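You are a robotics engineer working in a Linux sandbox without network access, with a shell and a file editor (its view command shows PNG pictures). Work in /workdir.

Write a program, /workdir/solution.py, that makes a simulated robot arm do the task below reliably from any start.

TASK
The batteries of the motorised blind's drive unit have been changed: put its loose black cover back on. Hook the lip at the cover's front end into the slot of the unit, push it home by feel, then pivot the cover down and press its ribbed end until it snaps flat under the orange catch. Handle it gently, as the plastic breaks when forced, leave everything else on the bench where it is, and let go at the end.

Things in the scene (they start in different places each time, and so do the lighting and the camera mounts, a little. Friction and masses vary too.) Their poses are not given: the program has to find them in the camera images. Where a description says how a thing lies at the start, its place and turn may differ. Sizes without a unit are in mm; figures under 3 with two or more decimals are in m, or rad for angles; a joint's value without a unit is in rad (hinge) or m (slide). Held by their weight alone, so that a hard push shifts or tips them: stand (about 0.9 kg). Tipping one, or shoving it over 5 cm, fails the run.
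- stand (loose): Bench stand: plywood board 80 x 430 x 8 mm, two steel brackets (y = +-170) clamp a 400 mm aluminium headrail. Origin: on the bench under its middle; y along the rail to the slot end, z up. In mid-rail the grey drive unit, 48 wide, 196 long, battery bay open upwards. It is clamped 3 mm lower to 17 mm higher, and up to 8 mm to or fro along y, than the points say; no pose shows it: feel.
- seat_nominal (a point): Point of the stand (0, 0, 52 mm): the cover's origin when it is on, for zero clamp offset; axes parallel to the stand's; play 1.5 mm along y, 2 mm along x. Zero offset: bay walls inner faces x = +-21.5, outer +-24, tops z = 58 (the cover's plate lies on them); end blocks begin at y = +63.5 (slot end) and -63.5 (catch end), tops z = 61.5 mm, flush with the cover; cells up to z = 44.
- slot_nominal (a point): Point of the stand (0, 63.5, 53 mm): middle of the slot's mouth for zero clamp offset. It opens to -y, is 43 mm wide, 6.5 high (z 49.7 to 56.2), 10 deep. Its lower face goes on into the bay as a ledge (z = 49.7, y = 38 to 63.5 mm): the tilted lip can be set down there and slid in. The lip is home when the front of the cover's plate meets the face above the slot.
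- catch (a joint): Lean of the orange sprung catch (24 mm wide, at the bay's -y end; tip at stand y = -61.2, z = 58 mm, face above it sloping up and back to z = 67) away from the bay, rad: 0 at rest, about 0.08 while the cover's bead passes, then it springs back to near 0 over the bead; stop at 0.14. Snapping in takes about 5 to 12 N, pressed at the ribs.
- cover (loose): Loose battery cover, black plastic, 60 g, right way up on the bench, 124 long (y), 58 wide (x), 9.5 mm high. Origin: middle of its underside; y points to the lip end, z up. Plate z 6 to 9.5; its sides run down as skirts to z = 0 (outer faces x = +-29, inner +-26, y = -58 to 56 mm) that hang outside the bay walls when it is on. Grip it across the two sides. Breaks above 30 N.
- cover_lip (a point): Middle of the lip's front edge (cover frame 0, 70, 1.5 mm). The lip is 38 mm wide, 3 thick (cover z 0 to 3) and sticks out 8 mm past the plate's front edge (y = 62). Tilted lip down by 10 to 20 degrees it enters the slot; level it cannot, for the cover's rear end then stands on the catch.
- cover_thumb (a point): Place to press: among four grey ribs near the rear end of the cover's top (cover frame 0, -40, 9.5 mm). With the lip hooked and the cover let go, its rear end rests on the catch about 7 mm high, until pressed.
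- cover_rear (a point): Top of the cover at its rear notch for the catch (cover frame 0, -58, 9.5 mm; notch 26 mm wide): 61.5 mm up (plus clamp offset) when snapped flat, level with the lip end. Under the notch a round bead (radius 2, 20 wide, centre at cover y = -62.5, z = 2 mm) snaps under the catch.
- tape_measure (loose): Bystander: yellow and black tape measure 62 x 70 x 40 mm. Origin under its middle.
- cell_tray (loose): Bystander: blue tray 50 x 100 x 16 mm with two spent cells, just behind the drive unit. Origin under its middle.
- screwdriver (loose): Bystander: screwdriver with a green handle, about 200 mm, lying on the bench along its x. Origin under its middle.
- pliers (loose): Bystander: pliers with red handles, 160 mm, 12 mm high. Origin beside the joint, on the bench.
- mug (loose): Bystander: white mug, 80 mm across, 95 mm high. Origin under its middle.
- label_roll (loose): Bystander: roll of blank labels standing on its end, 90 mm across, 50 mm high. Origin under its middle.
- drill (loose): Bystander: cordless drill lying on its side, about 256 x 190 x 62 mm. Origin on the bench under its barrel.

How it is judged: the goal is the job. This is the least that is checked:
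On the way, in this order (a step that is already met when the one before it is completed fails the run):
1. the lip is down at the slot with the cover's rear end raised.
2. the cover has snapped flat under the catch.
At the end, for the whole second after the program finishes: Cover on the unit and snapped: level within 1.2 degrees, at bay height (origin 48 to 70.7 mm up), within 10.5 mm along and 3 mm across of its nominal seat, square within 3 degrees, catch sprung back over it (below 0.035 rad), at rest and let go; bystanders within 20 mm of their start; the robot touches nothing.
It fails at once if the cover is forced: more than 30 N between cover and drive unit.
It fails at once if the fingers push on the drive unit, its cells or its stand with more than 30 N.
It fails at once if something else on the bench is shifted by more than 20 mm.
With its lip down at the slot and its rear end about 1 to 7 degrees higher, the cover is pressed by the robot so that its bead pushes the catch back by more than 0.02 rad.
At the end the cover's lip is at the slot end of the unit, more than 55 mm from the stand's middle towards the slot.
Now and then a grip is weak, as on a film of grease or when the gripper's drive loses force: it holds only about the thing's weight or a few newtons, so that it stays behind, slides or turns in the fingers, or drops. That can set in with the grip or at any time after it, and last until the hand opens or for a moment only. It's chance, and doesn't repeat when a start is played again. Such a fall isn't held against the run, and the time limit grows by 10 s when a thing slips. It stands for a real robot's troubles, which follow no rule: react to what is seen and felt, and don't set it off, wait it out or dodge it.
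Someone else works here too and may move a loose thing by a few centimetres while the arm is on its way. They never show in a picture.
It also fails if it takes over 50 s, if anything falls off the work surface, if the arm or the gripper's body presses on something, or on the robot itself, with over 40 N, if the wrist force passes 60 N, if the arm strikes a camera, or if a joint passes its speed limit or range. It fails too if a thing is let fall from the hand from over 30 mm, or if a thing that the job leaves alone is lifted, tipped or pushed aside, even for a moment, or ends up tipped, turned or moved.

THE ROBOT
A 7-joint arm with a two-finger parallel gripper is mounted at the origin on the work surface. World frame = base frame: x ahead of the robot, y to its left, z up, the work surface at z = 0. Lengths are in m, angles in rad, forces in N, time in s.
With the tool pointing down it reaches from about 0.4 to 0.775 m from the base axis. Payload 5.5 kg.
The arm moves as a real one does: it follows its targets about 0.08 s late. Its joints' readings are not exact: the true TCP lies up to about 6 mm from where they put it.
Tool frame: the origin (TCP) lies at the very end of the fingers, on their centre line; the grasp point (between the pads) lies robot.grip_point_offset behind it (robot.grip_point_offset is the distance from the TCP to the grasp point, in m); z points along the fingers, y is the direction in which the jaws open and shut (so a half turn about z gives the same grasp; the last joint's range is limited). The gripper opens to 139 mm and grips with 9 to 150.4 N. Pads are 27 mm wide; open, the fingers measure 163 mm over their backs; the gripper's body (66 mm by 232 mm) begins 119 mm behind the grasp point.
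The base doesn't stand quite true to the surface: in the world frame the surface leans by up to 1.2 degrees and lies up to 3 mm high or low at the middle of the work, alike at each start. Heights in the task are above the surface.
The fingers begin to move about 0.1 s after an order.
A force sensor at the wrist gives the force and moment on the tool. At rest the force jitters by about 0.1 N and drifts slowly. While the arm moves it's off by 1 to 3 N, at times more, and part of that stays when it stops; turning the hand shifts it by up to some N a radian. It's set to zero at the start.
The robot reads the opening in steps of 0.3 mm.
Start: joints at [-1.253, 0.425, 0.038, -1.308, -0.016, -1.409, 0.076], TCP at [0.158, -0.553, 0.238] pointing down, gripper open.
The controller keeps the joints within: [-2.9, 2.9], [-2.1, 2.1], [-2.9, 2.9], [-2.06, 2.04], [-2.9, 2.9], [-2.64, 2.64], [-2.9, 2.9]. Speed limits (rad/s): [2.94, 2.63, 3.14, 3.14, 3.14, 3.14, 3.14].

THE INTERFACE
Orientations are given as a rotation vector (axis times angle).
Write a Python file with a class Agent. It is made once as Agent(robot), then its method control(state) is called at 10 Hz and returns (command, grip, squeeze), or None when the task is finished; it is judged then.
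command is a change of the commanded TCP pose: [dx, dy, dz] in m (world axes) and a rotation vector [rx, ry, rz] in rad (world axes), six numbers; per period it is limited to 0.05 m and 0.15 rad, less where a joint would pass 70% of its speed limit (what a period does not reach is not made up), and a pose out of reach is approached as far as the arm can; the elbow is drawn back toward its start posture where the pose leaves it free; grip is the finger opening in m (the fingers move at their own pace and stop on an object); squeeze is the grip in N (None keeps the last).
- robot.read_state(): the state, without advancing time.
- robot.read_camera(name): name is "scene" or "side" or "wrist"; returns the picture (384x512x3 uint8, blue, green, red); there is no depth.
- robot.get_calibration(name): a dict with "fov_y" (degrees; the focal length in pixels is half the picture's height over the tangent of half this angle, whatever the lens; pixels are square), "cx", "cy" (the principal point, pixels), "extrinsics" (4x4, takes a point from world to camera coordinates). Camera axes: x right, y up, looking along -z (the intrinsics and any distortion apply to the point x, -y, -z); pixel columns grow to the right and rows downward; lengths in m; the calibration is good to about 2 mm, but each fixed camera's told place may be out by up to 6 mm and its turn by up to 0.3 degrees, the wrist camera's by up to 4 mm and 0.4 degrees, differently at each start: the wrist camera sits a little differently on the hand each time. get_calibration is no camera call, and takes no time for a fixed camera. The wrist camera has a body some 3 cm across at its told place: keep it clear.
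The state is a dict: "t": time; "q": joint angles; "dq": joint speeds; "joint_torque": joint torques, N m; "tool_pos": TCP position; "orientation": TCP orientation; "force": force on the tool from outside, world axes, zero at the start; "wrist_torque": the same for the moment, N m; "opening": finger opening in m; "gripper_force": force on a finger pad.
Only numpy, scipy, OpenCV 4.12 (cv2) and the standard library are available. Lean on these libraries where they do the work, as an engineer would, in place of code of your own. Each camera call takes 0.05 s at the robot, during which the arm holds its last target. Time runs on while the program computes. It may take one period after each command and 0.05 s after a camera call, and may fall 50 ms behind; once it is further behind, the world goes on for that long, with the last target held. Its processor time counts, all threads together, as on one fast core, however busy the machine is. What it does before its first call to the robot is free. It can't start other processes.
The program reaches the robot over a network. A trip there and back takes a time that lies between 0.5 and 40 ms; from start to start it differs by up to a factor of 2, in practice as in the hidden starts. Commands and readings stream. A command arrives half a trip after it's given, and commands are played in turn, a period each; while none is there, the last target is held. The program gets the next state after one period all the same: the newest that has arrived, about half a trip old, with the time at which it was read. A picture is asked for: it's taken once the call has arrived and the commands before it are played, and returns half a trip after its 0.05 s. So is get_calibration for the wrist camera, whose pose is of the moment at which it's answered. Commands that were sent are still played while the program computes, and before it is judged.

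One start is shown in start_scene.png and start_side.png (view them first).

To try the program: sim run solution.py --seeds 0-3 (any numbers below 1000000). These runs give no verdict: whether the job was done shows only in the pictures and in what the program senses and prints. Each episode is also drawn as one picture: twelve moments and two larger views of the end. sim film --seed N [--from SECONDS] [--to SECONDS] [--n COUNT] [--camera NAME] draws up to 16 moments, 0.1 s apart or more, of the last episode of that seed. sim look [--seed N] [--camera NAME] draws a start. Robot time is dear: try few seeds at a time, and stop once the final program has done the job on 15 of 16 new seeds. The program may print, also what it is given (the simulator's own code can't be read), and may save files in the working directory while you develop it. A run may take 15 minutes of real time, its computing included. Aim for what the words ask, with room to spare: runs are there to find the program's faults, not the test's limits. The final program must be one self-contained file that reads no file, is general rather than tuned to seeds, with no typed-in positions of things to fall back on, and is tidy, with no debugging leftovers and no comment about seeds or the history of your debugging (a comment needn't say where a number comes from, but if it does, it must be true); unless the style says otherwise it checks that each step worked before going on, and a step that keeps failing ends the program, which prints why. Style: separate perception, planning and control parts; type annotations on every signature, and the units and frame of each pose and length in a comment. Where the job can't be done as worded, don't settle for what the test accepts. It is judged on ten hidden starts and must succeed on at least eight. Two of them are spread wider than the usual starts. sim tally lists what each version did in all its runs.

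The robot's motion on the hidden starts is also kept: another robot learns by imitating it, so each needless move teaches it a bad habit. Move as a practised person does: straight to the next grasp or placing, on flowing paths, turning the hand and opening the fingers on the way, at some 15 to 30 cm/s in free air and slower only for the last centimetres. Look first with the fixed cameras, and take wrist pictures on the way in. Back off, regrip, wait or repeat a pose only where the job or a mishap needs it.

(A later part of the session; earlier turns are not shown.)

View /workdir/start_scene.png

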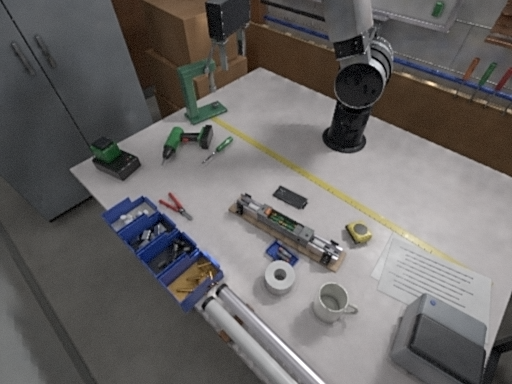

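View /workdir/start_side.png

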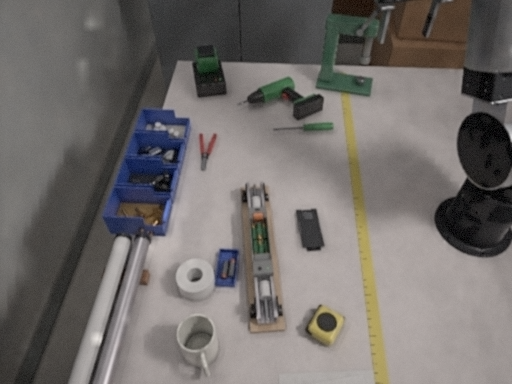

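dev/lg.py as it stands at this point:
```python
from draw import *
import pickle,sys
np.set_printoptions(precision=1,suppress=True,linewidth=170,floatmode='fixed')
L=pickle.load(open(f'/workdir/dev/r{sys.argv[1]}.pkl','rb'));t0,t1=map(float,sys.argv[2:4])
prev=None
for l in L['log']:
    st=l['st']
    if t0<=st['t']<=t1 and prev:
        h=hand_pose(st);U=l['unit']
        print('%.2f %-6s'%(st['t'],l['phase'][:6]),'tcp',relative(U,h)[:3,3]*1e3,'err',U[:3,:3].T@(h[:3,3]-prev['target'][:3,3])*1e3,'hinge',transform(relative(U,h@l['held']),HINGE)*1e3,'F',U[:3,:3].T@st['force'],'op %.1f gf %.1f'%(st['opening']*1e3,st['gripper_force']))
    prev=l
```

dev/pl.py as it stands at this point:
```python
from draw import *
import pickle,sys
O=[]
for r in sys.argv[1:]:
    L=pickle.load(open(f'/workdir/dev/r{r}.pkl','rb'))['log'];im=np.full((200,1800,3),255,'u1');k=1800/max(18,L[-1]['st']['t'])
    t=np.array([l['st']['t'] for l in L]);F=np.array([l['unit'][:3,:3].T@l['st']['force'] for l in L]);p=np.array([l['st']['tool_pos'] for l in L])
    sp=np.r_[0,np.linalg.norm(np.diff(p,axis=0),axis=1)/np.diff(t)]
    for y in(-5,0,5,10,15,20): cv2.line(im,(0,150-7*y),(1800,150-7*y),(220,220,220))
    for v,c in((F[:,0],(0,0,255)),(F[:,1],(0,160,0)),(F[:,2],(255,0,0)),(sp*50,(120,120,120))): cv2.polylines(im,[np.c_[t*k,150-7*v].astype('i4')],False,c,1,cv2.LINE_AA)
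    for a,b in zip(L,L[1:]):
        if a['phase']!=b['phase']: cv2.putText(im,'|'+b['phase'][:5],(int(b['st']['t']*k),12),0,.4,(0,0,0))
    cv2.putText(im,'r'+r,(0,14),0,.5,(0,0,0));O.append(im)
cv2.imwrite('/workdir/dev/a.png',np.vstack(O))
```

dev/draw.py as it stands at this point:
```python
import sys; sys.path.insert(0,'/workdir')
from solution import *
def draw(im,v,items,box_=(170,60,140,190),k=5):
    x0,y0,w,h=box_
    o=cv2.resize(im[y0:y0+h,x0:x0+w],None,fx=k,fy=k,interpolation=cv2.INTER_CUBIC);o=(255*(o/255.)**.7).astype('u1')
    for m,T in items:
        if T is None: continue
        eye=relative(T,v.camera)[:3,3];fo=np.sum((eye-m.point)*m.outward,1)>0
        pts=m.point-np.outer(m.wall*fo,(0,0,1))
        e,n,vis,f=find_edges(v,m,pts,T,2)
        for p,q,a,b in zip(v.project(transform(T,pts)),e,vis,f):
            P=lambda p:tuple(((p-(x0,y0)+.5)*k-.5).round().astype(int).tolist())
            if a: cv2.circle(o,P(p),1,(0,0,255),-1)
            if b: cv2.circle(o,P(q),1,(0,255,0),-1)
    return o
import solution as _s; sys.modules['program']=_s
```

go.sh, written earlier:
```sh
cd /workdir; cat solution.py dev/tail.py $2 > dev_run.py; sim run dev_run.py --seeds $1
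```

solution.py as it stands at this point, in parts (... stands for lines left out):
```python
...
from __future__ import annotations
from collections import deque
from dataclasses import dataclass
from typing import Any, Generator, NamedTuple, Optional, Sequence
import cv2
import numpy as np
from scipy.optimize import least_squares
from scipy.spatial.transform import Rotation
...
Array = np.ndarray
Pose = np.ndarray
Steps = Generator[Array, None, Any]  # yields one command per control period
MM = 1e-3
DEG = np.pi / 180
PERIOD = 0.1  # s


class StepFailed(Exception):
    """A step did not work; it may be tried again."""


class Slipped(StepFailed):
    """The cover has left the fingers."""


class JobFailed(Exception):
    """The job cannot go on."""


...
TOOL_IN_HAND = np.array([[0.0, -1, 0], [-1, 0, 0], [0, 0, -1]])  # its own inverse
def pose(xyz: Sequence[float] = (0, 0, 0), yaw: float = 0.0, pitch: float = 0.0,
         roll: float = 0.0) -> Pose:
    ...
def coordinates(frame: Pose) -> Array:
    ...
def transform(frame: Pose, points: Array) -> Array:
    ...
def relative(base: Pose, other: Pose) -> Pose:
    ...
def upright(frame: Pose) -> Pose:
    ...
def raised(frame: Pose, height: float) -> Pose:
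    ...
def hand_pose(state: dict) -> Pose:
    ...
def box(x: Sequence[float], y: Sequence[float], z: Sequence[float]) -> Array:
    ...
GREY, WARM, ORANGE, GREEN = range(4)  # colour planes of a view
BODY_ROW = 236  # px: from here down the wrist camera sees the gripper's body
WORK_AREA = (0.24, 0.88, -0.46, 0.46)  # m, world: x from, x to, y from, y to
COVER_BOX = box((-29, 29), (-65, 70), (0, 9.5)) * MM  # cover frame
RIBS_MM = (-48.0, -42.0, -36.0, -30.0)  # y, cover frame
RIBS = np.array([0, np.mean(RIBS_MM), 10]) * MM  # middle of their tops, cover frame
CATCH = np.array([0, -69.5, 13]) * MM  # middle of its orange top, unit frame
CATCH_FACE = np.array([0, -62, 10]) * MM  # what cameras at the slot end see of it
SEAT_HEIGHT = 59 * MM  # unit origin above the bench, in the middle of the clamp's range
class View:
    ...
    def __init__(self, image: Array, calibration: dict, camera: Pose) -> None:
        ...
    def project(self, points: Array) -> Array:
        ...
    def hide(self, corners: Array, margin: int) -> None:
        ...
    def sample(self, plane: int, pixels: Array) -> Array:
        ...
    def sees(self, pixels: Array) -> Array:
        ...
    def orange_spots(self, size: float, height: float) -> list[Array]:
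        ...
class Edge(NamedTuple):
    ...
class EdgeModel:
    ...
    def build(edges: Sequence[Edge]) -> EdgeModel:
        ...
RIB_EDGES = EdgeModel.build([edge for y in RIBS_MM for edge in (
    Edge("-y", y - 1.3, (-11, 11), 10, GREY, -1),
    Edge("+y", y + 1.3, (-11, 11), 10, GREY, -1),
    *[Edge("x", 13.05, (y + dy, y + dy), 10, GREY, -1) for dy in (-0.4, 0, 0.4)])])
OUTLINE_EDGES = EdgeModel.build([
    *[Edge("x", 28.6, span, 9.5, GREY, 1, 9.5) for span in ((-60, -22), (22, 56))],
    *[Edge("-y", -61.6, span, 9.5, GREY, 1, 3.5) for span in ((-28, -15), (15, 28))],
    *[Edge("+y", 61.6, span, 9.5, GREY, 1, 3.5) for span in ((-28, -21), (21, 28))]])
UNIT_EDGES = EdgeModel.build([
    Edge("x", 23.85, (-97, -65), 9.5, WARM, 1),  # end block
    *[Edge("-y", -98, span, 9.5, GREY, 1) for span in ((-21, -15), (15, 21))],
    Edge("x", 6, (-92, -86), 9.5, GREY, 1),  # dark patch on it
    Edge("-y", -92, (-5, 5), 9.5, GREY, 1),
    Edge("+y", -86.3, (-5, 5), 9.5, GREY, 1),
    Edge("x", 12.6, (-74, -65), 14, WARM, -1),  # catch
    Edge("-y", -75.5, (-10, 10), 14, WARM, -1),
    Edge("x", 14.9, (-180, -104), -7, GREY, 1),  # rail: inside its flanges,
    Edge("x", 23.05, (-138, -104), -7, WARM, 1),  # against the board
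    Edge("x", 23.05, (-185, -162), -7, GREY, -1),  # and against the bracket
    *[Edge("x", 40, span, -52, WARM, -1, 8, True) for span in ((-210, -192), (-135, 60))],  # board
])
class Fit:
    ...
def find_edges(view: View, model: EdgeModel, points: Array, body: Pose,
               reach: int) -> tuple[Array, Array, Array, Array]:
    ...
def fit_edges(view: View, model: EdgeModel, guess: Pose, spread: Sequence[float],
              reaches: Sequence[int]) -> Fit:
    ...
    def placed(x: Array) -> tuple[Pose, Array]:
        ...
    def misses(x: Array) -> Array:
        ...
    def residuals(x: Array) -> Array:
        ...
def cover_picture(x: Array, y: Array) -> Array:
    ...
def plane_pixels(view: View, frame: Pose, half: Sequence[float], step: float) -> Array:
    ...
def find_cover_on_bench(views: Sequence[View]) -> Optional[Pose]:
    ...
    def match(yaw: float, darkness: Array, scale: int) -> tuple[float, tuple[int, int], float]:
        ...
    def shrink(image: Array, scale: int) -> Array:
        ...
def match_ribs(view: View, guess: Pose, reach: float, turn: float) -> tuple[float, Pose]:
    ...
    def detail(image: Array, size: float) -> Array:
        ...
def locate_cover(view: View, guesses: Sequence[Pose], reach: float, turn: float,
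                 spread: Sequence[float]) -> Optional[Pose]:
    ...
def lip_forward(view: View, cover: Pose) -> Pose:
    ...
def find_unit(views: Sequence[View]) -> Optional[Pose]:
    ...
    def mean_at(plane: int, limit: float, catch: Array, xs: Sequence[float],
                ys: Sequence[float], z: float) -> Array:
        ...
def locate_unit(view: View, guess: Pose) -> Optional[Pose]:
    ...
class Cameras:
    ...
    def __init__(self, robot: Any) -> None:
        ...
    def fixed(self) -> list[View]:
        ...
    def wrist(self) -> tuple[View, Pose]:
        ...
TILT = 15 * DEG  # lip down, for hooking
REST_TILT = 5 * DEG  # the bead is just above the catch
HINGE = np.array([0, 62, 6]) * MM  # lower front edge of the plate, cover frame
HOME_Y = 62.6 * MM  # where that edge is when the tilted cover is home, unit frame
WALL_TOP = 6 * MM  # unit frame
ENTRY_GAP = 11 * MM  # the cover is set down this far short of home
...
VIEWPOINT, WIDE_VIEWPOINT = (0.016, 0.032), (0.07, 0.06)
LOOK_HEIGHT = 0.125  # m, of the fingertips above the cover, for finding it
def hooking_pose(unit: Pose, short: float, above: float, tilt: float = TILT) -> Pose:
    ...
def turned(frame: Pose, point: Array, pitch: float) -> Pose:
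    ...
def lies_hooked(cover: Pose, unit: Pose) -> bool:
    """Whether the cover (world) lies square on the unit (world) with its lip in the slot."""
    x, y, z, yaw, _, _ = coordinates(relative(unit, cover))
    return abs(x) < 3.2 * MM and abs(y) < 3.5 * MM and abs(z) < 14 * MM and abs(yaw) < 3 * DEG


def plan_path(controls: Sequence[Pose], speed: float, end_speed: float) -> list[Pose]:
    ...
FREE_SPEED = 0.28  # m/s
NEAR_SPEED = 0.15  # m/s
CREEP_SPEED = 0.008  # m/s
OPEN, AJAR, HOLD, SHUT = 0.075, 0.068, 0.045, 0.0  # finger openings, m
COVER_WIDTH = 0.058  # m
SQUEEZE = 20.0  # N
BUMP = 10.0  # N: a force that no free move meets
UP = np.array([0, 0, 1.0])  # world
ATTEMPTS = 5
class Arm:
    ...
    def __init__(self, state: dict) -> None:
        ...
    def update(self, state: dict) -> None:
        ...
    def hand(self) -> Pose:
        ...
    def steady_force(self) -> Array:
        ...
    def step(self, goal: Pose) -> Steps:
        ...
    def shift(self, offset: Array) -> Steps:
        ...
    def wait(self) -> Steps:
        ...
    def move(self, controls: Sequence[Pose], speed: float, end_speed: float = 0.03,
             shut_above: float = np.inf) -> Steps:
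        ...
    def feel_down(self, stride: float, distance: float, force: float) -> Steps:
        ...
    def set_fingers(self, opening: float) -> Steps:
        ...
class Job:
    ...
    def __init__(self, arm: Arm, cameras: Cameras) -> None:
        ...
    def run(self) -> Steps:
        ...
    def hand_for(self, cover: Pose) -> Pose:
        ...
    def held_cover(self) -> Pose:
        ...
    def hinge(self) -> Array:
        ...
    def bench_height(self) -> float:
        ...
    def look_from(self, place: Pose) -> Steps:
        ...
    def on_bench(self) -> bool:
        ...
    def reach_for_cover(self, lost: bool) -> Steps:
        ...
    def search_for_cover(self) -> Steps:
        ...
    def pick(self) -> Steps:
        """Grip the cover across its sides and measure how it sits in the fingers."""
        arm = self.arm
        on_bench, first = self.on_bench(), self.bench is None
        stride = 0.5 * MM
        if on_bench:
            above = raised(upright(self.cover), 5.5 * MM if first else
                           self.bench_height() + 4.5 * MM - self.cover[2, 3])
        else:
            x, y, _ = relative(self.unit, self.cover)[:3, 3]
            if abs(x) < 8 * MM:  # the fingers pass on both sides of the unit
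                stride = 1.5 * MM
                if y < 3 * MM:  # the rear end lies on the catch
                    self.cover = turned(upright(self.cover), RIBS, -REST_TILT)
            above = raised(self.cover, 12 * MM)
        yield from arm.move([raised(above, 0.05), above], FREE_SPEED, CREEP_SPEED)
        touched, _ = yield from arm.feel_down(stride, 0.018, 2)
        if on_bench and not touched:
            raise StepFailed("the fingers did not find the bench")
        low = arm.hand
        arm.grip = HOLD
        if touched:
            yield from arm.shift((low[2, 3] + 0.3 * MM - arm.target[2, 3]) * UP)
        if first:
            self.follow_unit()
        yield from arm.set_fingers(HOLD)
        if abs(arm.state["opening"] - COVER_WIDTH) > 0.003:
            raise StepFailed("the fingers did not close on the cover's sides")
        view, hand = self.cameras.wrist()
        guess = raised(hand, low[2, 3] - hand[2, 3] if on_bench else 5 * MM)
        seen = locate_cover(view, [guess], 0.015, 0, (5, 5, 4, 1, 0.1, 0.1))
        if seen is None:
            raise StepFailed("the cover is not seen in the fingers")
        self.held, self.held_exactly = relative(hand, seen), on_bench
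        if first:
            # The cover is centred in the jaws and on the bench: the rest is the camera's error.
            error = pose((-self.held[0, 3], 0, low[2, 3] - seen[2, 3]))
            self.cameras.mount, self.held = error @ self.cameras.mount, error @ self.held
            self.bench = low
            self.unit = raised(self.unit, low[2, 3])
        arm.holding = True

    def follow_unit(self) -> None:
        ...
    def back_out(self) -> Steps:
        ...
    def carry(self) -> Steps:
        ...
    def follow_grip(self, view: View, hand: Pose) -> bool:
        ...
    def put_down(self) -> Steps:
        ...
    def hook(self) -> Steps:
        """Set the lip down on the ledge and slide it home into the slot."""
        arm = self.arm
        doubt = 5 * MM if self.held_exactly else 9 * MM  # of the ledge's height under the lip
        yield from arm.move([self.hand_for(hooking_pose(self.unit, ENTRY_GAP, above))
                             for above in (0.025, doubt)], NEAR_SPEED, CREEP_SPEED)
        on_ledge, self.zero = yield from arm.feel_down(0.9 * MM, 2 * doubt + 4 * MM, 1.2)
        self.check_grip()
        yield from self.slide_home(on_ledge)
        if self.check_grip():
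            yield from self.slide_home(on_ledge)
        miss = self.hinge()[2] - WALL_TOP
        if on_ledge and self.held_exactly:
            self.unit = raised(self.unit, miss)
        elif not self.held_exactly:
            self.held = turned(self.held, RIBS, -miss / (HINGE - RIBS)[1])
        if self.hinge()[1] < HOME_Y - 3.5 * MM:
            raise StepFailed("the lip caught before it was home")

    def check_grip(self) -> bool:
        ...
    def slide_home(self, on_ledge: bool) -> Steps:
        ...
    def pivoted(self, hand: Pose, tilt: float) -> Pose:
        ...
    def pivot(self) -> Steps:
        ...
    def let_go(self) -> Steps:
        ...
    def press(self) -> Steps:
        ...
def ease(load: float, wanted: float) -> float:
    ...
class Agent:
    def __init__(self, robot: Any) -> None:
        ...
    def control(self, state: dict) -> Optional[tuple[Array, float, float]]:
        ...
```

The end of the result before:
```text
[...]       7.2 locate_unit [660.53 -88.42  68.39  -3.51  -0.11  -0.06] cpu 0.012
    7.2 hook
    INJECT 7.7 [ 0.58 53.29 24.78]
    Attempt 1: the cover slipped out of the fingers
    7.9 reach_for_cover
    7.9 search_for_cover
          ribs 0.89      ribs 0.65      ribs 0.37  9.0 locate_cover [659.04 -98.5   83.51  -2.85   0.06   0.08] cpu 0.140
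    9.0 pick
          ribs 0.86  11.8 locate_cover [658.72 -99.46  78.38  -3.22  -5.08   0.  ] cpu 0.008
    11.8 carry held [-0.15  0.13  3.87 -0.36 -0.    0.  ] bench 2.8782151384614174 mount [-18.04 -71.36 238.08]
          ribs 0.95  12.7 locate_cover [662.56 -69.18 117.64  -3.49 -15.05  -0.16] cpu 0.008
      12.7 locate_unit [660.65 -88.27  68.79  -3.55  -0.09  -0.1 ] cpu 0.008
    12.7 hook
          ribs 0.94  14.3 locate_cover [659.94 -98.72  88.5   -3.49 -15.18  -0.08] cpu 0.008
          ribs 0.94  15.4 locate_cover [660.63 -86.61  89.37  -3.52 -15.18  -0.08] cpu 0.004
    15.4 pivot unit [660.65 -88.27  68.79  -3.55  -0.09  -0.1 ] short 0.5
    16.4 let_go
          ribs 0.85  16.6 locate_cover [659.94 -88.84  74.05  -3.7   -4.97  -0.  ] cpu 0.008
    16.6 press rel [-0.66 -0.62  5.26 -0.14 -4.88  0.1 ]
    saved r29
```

```bash
cd /workdir; python3 dev/lg.py 27 7.4 9.3 | cut -c1-140; echo; python3 dev/lg.py 24 7.4 8.9 | cut -c1-140; python3 dev/pl.py 26 27 28 29
```

View /workdir/dev/a.png

```text
7.42 hook   tcp [ -1.3 -11.8  28.6] err [-1.2 -1.6  2.9] hinge [-1.1 50.2 17.1] F [-0.3 -1.0 -1.4] op 58.0 gf 14.4
7.52 hook   tcp [ -1.1 -12.0  24.5] err [-1.1 -1.7  1.0] hinge [-1.0 49.9 13.0] F [ 0.1  0.2 -1.1] op 58.0 gf 14.4
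7.62 hook   tcp [ -0.2 -11.8  23.8] err [-0.2 -1.4  1.5] hinge [-0.2 50.2 12.3] F [-0.0  0.1 -0.4] op 58.0 gf 14.4
7.72 hook   tcp [  0.4 -11.3  23.6] err [ 0.4 -1.0  2.1] hinge [ 0.4 50.6 12.1] F [ 0.3  0.4 -0.3] op 58.0 gf 14.4
7.82 hook   tcp [  0.4 -10.9  22.7] err [ 0.4 -0.5  2.1] hinge [ 0.4 51.1 11.2] F [ 0.5  0.6 -0.5] op 58.0 gf 14.4
7.92 hook   tcp [  0.2 -10.8  21.5] err [ 0.2 -0.5  1.8] hinge [ 0.2 51.1 10.0] F [ 0.5  0.1 -0.6] op 58.0 gf 14.4
8.02 hook   tcp [  0.1 -10.7  20.2] err [ 0.1 -0.4  1.5] hinge [ 0.0 51.2  8.8] F [ 0.2  0.1 -0.7] op 58.0 gf 14.4
8.12 hook   tcp [ -0.1 -10.8  19.2] err [-0.1 -0.4  1.3] hinge [-0.1 51.2  7.8] F [-0.0  0.3 -0.7] op 58.0 gf 14.4
8.22 hook   tcp [ -0.0 -10.8  18.3] err [-0.0 -0.4  1.3] hinge [-0.1 51.2  6.9] F [ 0.1  0.3 -0.6] op 58.0 gf 14.4
8.32 hook   tcp [ -0.0 -10.8  17.4] err [-0.0 -0.5  1.3] hinge [-0.0 51.2  6.0] F [ 0.3  0.5 -0.4] op 58.0 gf 14.4
8.42 hook   tcp [ -0.1 -10.8  16.5] err [-0.1 -0.4  1.3] hinge [-0.1 51.2  5.0] F [ 0.4  0.5 -0.4] op 58.0 gf 14.4
8.52 hook   tcp [ -0.1 -10.8  15.6] err [-0.1 -0.4  1.3] hinge [-0.1 51.2  4.2] F [ 0.3  0.4 -0.5] op 58.0 gf 14.4
8.62 hook   tcp [ -0.1 -10.7  14.7] err [-0.1 -0.4  1.3] hinge [-0.1 51.2  3.2] F [ 0.3  0.4 -0.4] op 58.0 gf 14.4
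8.72 hook   tcp [ -0.1 -10.7  13.8] err [-0.1 -0.4  1.3] hinge [-0.1 51.3  2.3] F [ 0.2  0.1 -0.3] op 58.0 gf 14.4
8.82 hook   tcp [ -0.1 -10.7  12.9] err [-0.1 -0.4  1.3] hinge [-0.1 51.3  1.4] F [-0.0  0.1 -0.5] op 58.0 gf 14.4
8.92 hook   tcp [ -0.1 -10.7  12.0] err [-0.0 -0.4  1.3] hinge [-0.1 51.3  0.5] F [-0.1  0.4 -0.6] op 58.0 gf 14.4
9.02 hook   tcp [ -0.1 -10.7  11.1] err [-0.1 -0.4  1.3] hinge [-0.1 51.2 -0.4] F [ 0.4  0.2 -0.5] op 58.0 gf 14.4
9.12 slide_ tcp [ -0.1 -10.8  10.2] err [-0.1 -0.5  1.4] hinge [ 0.0 53.5  8.5] F [-0.1  0.2  1.4] op 58.0 gf 14.4
9.28 slide_ tcp [ -0.1 -10.5   9.5] err [-0.1 -1.8  0.5] hinge [ 0.1 53.7  7.7] F [-0.1 -0.5  0.7] op 58.0 gf 14.4

7.42 hook   tcp [ -1.3 -11.8  28.6] err [-1.2 -1.6  2.9] hinge [-1.1 50.2 17.1] F [-0.3 -1.0 -1.4] op 57.7 gf 20.0
7.52 hook   tcp [ -1.1 -12.0  24.5] err [-1.1 -1.7  1.0] hinge [-1.0 49.9 13.0] F [ 0.1  0.1 -1.1] op 57.7 gf 20.0
7.62 hook   tcp [ -0.2 -11.8  23.8] err [-0.2 -1.4  1.5] hinge [-0.2 50.2 12.3] F [-0.0  0.1 -0.4] op 57.7 gf 20.0
7.72 hook   tcp [  0.4 -11.3  23.6] err [ 0.4 -1.0  2.1] hinge [ 0.4 50.6 12.1] F [ 0.3  0.4 -0.4] op 57.7 gf 20.0
7.82 hook   tcp [  0.4 -10.9  22.7] err [ 0.4 -0.5  2.1] hinge [ 0.4 51.1 11.2] F [ 0.5  0.6 -0.5] op 57.7 gf 20.0
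7.92 hook   tcp [  0.2 -10.8  21.5] err [ 0.2 -0.5  1.8] hinge [ 0.2 51.1 10.0] F [ 0.5  0.2 -0.6] op 57.7 gf 20.0
8.02 hook   tcp [  0.1 -10.7  20.2] err [ 0.1 -0.4  1.5] hinge [ 0.0 51.2  8.8] F [ 0.2  0.1 -0.7] op 57.7 gf 20.0
8.12 hook   tcp [ -0.1 -10.8  19.2] err [-0.1 -0.4  1.3] hinge [-0.1 51.2  7.8] F [-0.1  0.3 -0.7] op 57.7 gf 20.0
8.22 hook   tcp [ -0.0 -10.8  18.3] err [-0.0 -0.4  1.3] hinge [-0.1 51.2  6.9] F [ 0.1  0.3 -0.7] op 57.7 gf 20.0
8.32 hook   tcp [ -0.0 -10.8  17.4] err [-0.0 -0.5  1.3] hinge [-0.0 51.2  6.0] F [ 0.3  0.5 -0.5] op 57.7 gf 20.0
8.42 slide_ tcp [ -0.1 -10.9  16.6] err [-0.0 -0.5  1.4] hinge [-0.1 50.5  3.5] F [0.0 0.5 2.4] op 57.7 gf 20.0
8.58 slide_ tcp [ -0.0 -10.8  16.0] err [ 0.0 -2.1  0.7] hinge [-0.1 50.5  2.9] F [-0.1 -1.6  4.4] op 57.7 gf 20.0
8.68 slide_ tcp [ 0.2 -9.5 16.1] err [ 0.2 -2.4  0.3] hinge [ 0.1 51.9  3.0] F [ 0.3 -1.3  4.6] op 57.7 gf 20.0
8.78 slide_ tcp [ 0.2 -7.4 16.0] err [ 0.2 -1.8 -0.2] hinge [ 0.1 54.0  3.0] F [ 0.5 -0.8  4.6] op 57.7 gf 20.0
8.88 slide_ tcp [-0.5 -5.6 16.1] err [-0.5 -1.7 -0.6] hinge [-0.6 55.8  3.1] F [ 0.0 -1.3  4.1] op 57.7 gf 20.0
```

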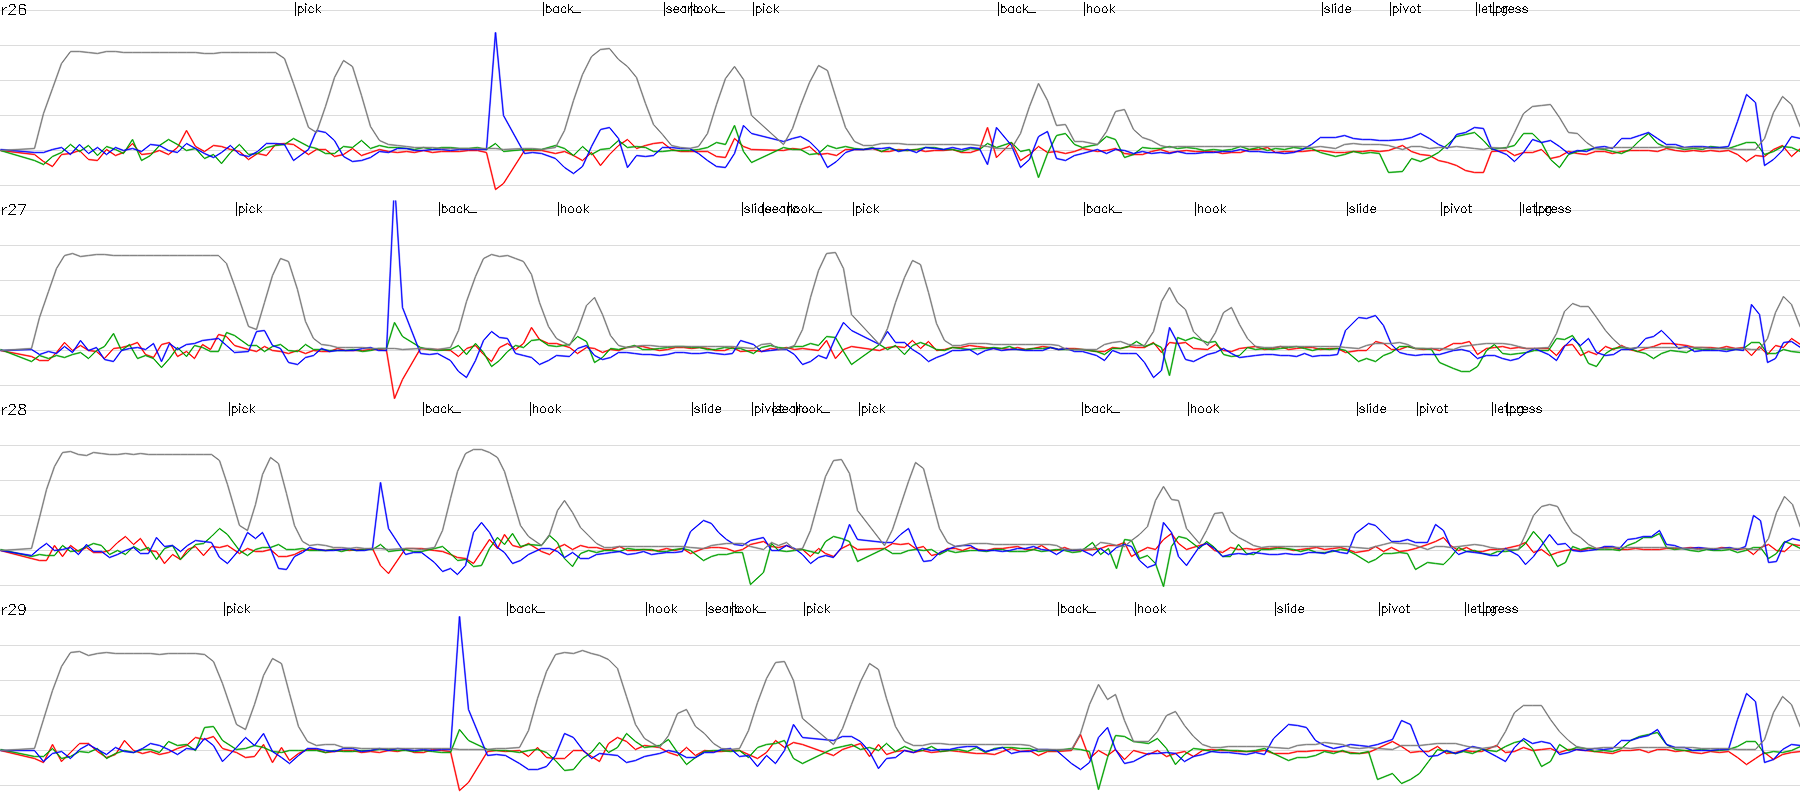

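```bash
cd /workdir; python3 - <<'E'
exec(open('dev/ed.py').read())
rep('''            raise StepFailed("the lip caught before it was home")
''','''            if self.held_exactly:
                raise StepFailed("the lip caught before it was home")
            raise Slipped("the cover slides in the fingers instead of going home")
''')
rep('    """The cover has left the fingers."""','    """The grip on the cover is lost, or no longer of use."""')
rep("            x, y, _ = relative(self.unit, self.cover)[:3, 3]\n","            x, y, z = relative(self.unit, self.cover)[:3, 3]\n")
rep("                    self.cover = turned(upright(self.cover), RIBS, -REST_TILT)\n","                    self.cover = turned(upright(self.cover), RIBS, -REST_TILT)\n                self.cover = raised(self.cover, -np.clip(z - 8 * MM, 0, 5 * MM))\n")
rep("abs(z) < 14 * MM","abs(z) < 18 * MM")
save()
E
cat > dev/sum.py <<'E'
from draw import *
import pickle,sys,re
np.set_printoptions(precision=1,suppress=True,linewidth=170)
txt=open(sys.argv[1]).read()
for blk in re.split(r'(?m)^(?=seed \d+: )',txt)[1:]:
    m=re.search(r'saved r(\d+)',blk);print(blk.split('\n')[0][:26],'r'+(m[1] if m else '?'),re.search(r"wrist_N': [\d.]+",blk)[0],*re.findall(r'upsets.*',blk),*re.findall(r'(?:Attempt|Stopped|Traceback).*',blk))
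    if not m: continue
    L=pickle.load(open(f'/workdir/dev/r{m[1]}.pkl','rb'))['log']
    hold=[l['st']['gripper_force'] for l in L if l['phase'] in('back_out','hook','slide_home','pivot') and abs(l['st']['opening']-.058)<.002]
    hk=[np.linalg.norm(l['st']['force']) for l in L if l['phase'] in('hook','slide_home','pivot')]
    fx=[abs((l['unit'][:3,:3].T@l['st']['force'])[0]) for l in L if l['phase'] in('slide_home','pivot')]
    P=[l for l in L if l['phase']=='press' and l['st']['opening']<.003]
    if not P: continue
    z=np.array([l['st']['tool_pos'][2]-l['unit'][2,3]-.01 for l in P])*1e3;f=np.array([l['st']['force'][2] for l in P]);g=np.array([l['st']['gripper_force'] for l in P]);i=z.argmin()
    t=np.argmax(g>.3)
    print('     gfmin %.1f hookF %.1f sideF %.1f | touch %.1f stop %.1f catchF %.1f endF %.1f'%(min(hold),max(hk),max(fx),z[t],z[i],f[t:][z[t:]>z[i]+1.5][:12].max(),f.max()),re.findall(r'short \S+',blk),re.findall(r'press rel (.*)',blk),'ribs',min(map(float,re.findall(r'ribs (\d\.\d+)',blk))))
E
sh dev/go.sh 20-31 > dev/o1.txt; python3 dev/sum.py dev/o1.txt
```

```text
seed 20: ran (16.02 s, 0.1 r31 wrist_N': 14.86 upsets: ['cover was moved 26 mm at 2.1 s']
     gfmin 20.0 hookF 4.3 sideF 2.1 | touch 7.7 stop 0.6 catchF 2.2 endF 8.0 ['short 0.0'] ['[-0.12 -0.06  6.37  0.22 -5.29  0.03]'] ribs 0.85
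seed 21: ran (16.12 s, 0.1 r30 wrist_N': 14.97
     gfmin 20.0 hookF 4.4 sideF 1.1 | touch 6.8 stop -0.9 catchF 2.3 endF 7.9 ['short 0.3'] ['[-0.45 -0.28  3.62 -0.14 -5.31  0.08]'] ribs 0.8
seed 22: ran (16.97 s, 0.1 r32 wrist_N': 16.36
     gfmin 20.0 hookF 4.5 sideF 0.4 | touch 6.2 stop -0.6 catchF 3.0 endF 8.8 ['short 0.8'] ['[-0.   -1.04  4.12 -0.14 -5.29 -0.07]'] ribs 0.89
seed 23: ran (18.01 s, 0.1 r33 wrist_N': 15.53 upsets: ['cover was moved 27 mm at 2.7 s']
     gfmin 11.0 hookF 4.6 sideF 1.3 | touch 6.4 stop -0.6 catchF 2.5 endF 6.9 ['short -1.2'] ['[-0.23  0.25  4.29  0.02 -3.55  0.03]'] ribs 0.78
seed 24: ran (20.49 s, 0.3 r37 wrist_N': 27.57 upsets: ['cover was moved 35 mm at 2.3 s'] Attempt 1: the cover slipped out of the fingers
     gfmin 6.6 hookF 4.9 sideF 1.1 | touch 5.2 stop -2.4 catchF 2.9 endF 5.3 ['short 1.1'] ['[-0.19 -1.34  3.7  -0.09 -5.21  0.02]'] ribs 0.4
seed 25: ran (16.57 s, 0.1 r35 wrist_N': 17.47
     gfmin 18.9 hookF 2.7 sideF 0.6 | touch 6.2 stop -1.1 catchF 3.1 endF 7.9 ['short -0.0'] ['[-0.35  0.03  3.11  0.19 -4.97  0.05]'] ribs 0.82
seed 26: ran (16.12 s, 0.1 r34 wrist_N': 22.03
     gfmin 20.0 hookF 4.9 sideF 1.5 | touch 8.7 stop 1.3 catchF 2.9 endF 8.7 ['short 0.9'] ['[-0.57 -0.62  5.36  0.01 -5.44 -0.03]'] ribs 0.79
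seed 27: ran (17.21 s, 0.1 r36 wrist_N': 13.7 upsets: ['cover was moved 32 mm at 2.8 s']
     gfmin 20.0 hookF 5.2 sideF 0.7 | touch 6.7 stop -0.8 catchF 2.5 endF 9.5 ['short 1.2'] ['[ 0.36 -1.17  5.23 -0.22 -5.29 -0.08]'] ribs 0.83
seed 28: ran (17.48 s, 0.2 r39 wrist_N': 24.84
     gfmin 20.0 hookF 2.2 sideF 0.6 | touch 6.6 stop -0.9 catchF 3.0 endF 7.8 ['short -1.1'] ['[ 0.    0.75  4.19 -0.15 -5.06 -0.02]'] ribs 0.81
seed 29: ran (15.55 s, 0.1 r38 wrist_N': 19.11
     gfmin 20.0 hookF 6.1 sideF 1.7 | touch 8.1 stop 0.6 catchF 2.6 endF 6.2 ['short 0.2'] ['[-0.12  0.02  3.56 -0.32 -4.96  0.  ]'] ribs 0.81
seed 30: ran (16.07 s, 0.1 r40 wrist_N': 24.89
     gfmin 20.0 hookF 4.3 sideF 0.7 | touch 7.2 stop -0.1 catchF 2.6 endF 6.0 ['short 0.6'] ['[ 0.18 -0.17  1.49  0.08 -5.34 -0.04]'] ribs 0.84
seed 31: ran (15.33 s, 0.2 r41 wrist_N': 19.88 upsets: ['cover was moved 18 mm at 2.1 s']
     gfmin 20.0 hookF 4.5 sideF 2.0 | touch 6.9 stop -0.3 catchF 2.4 endF 6.9 ['short -0.0'] ['[-0.12  0.14  4.26 -0.13 -5.35  0.01]'] ribs 0.88
```

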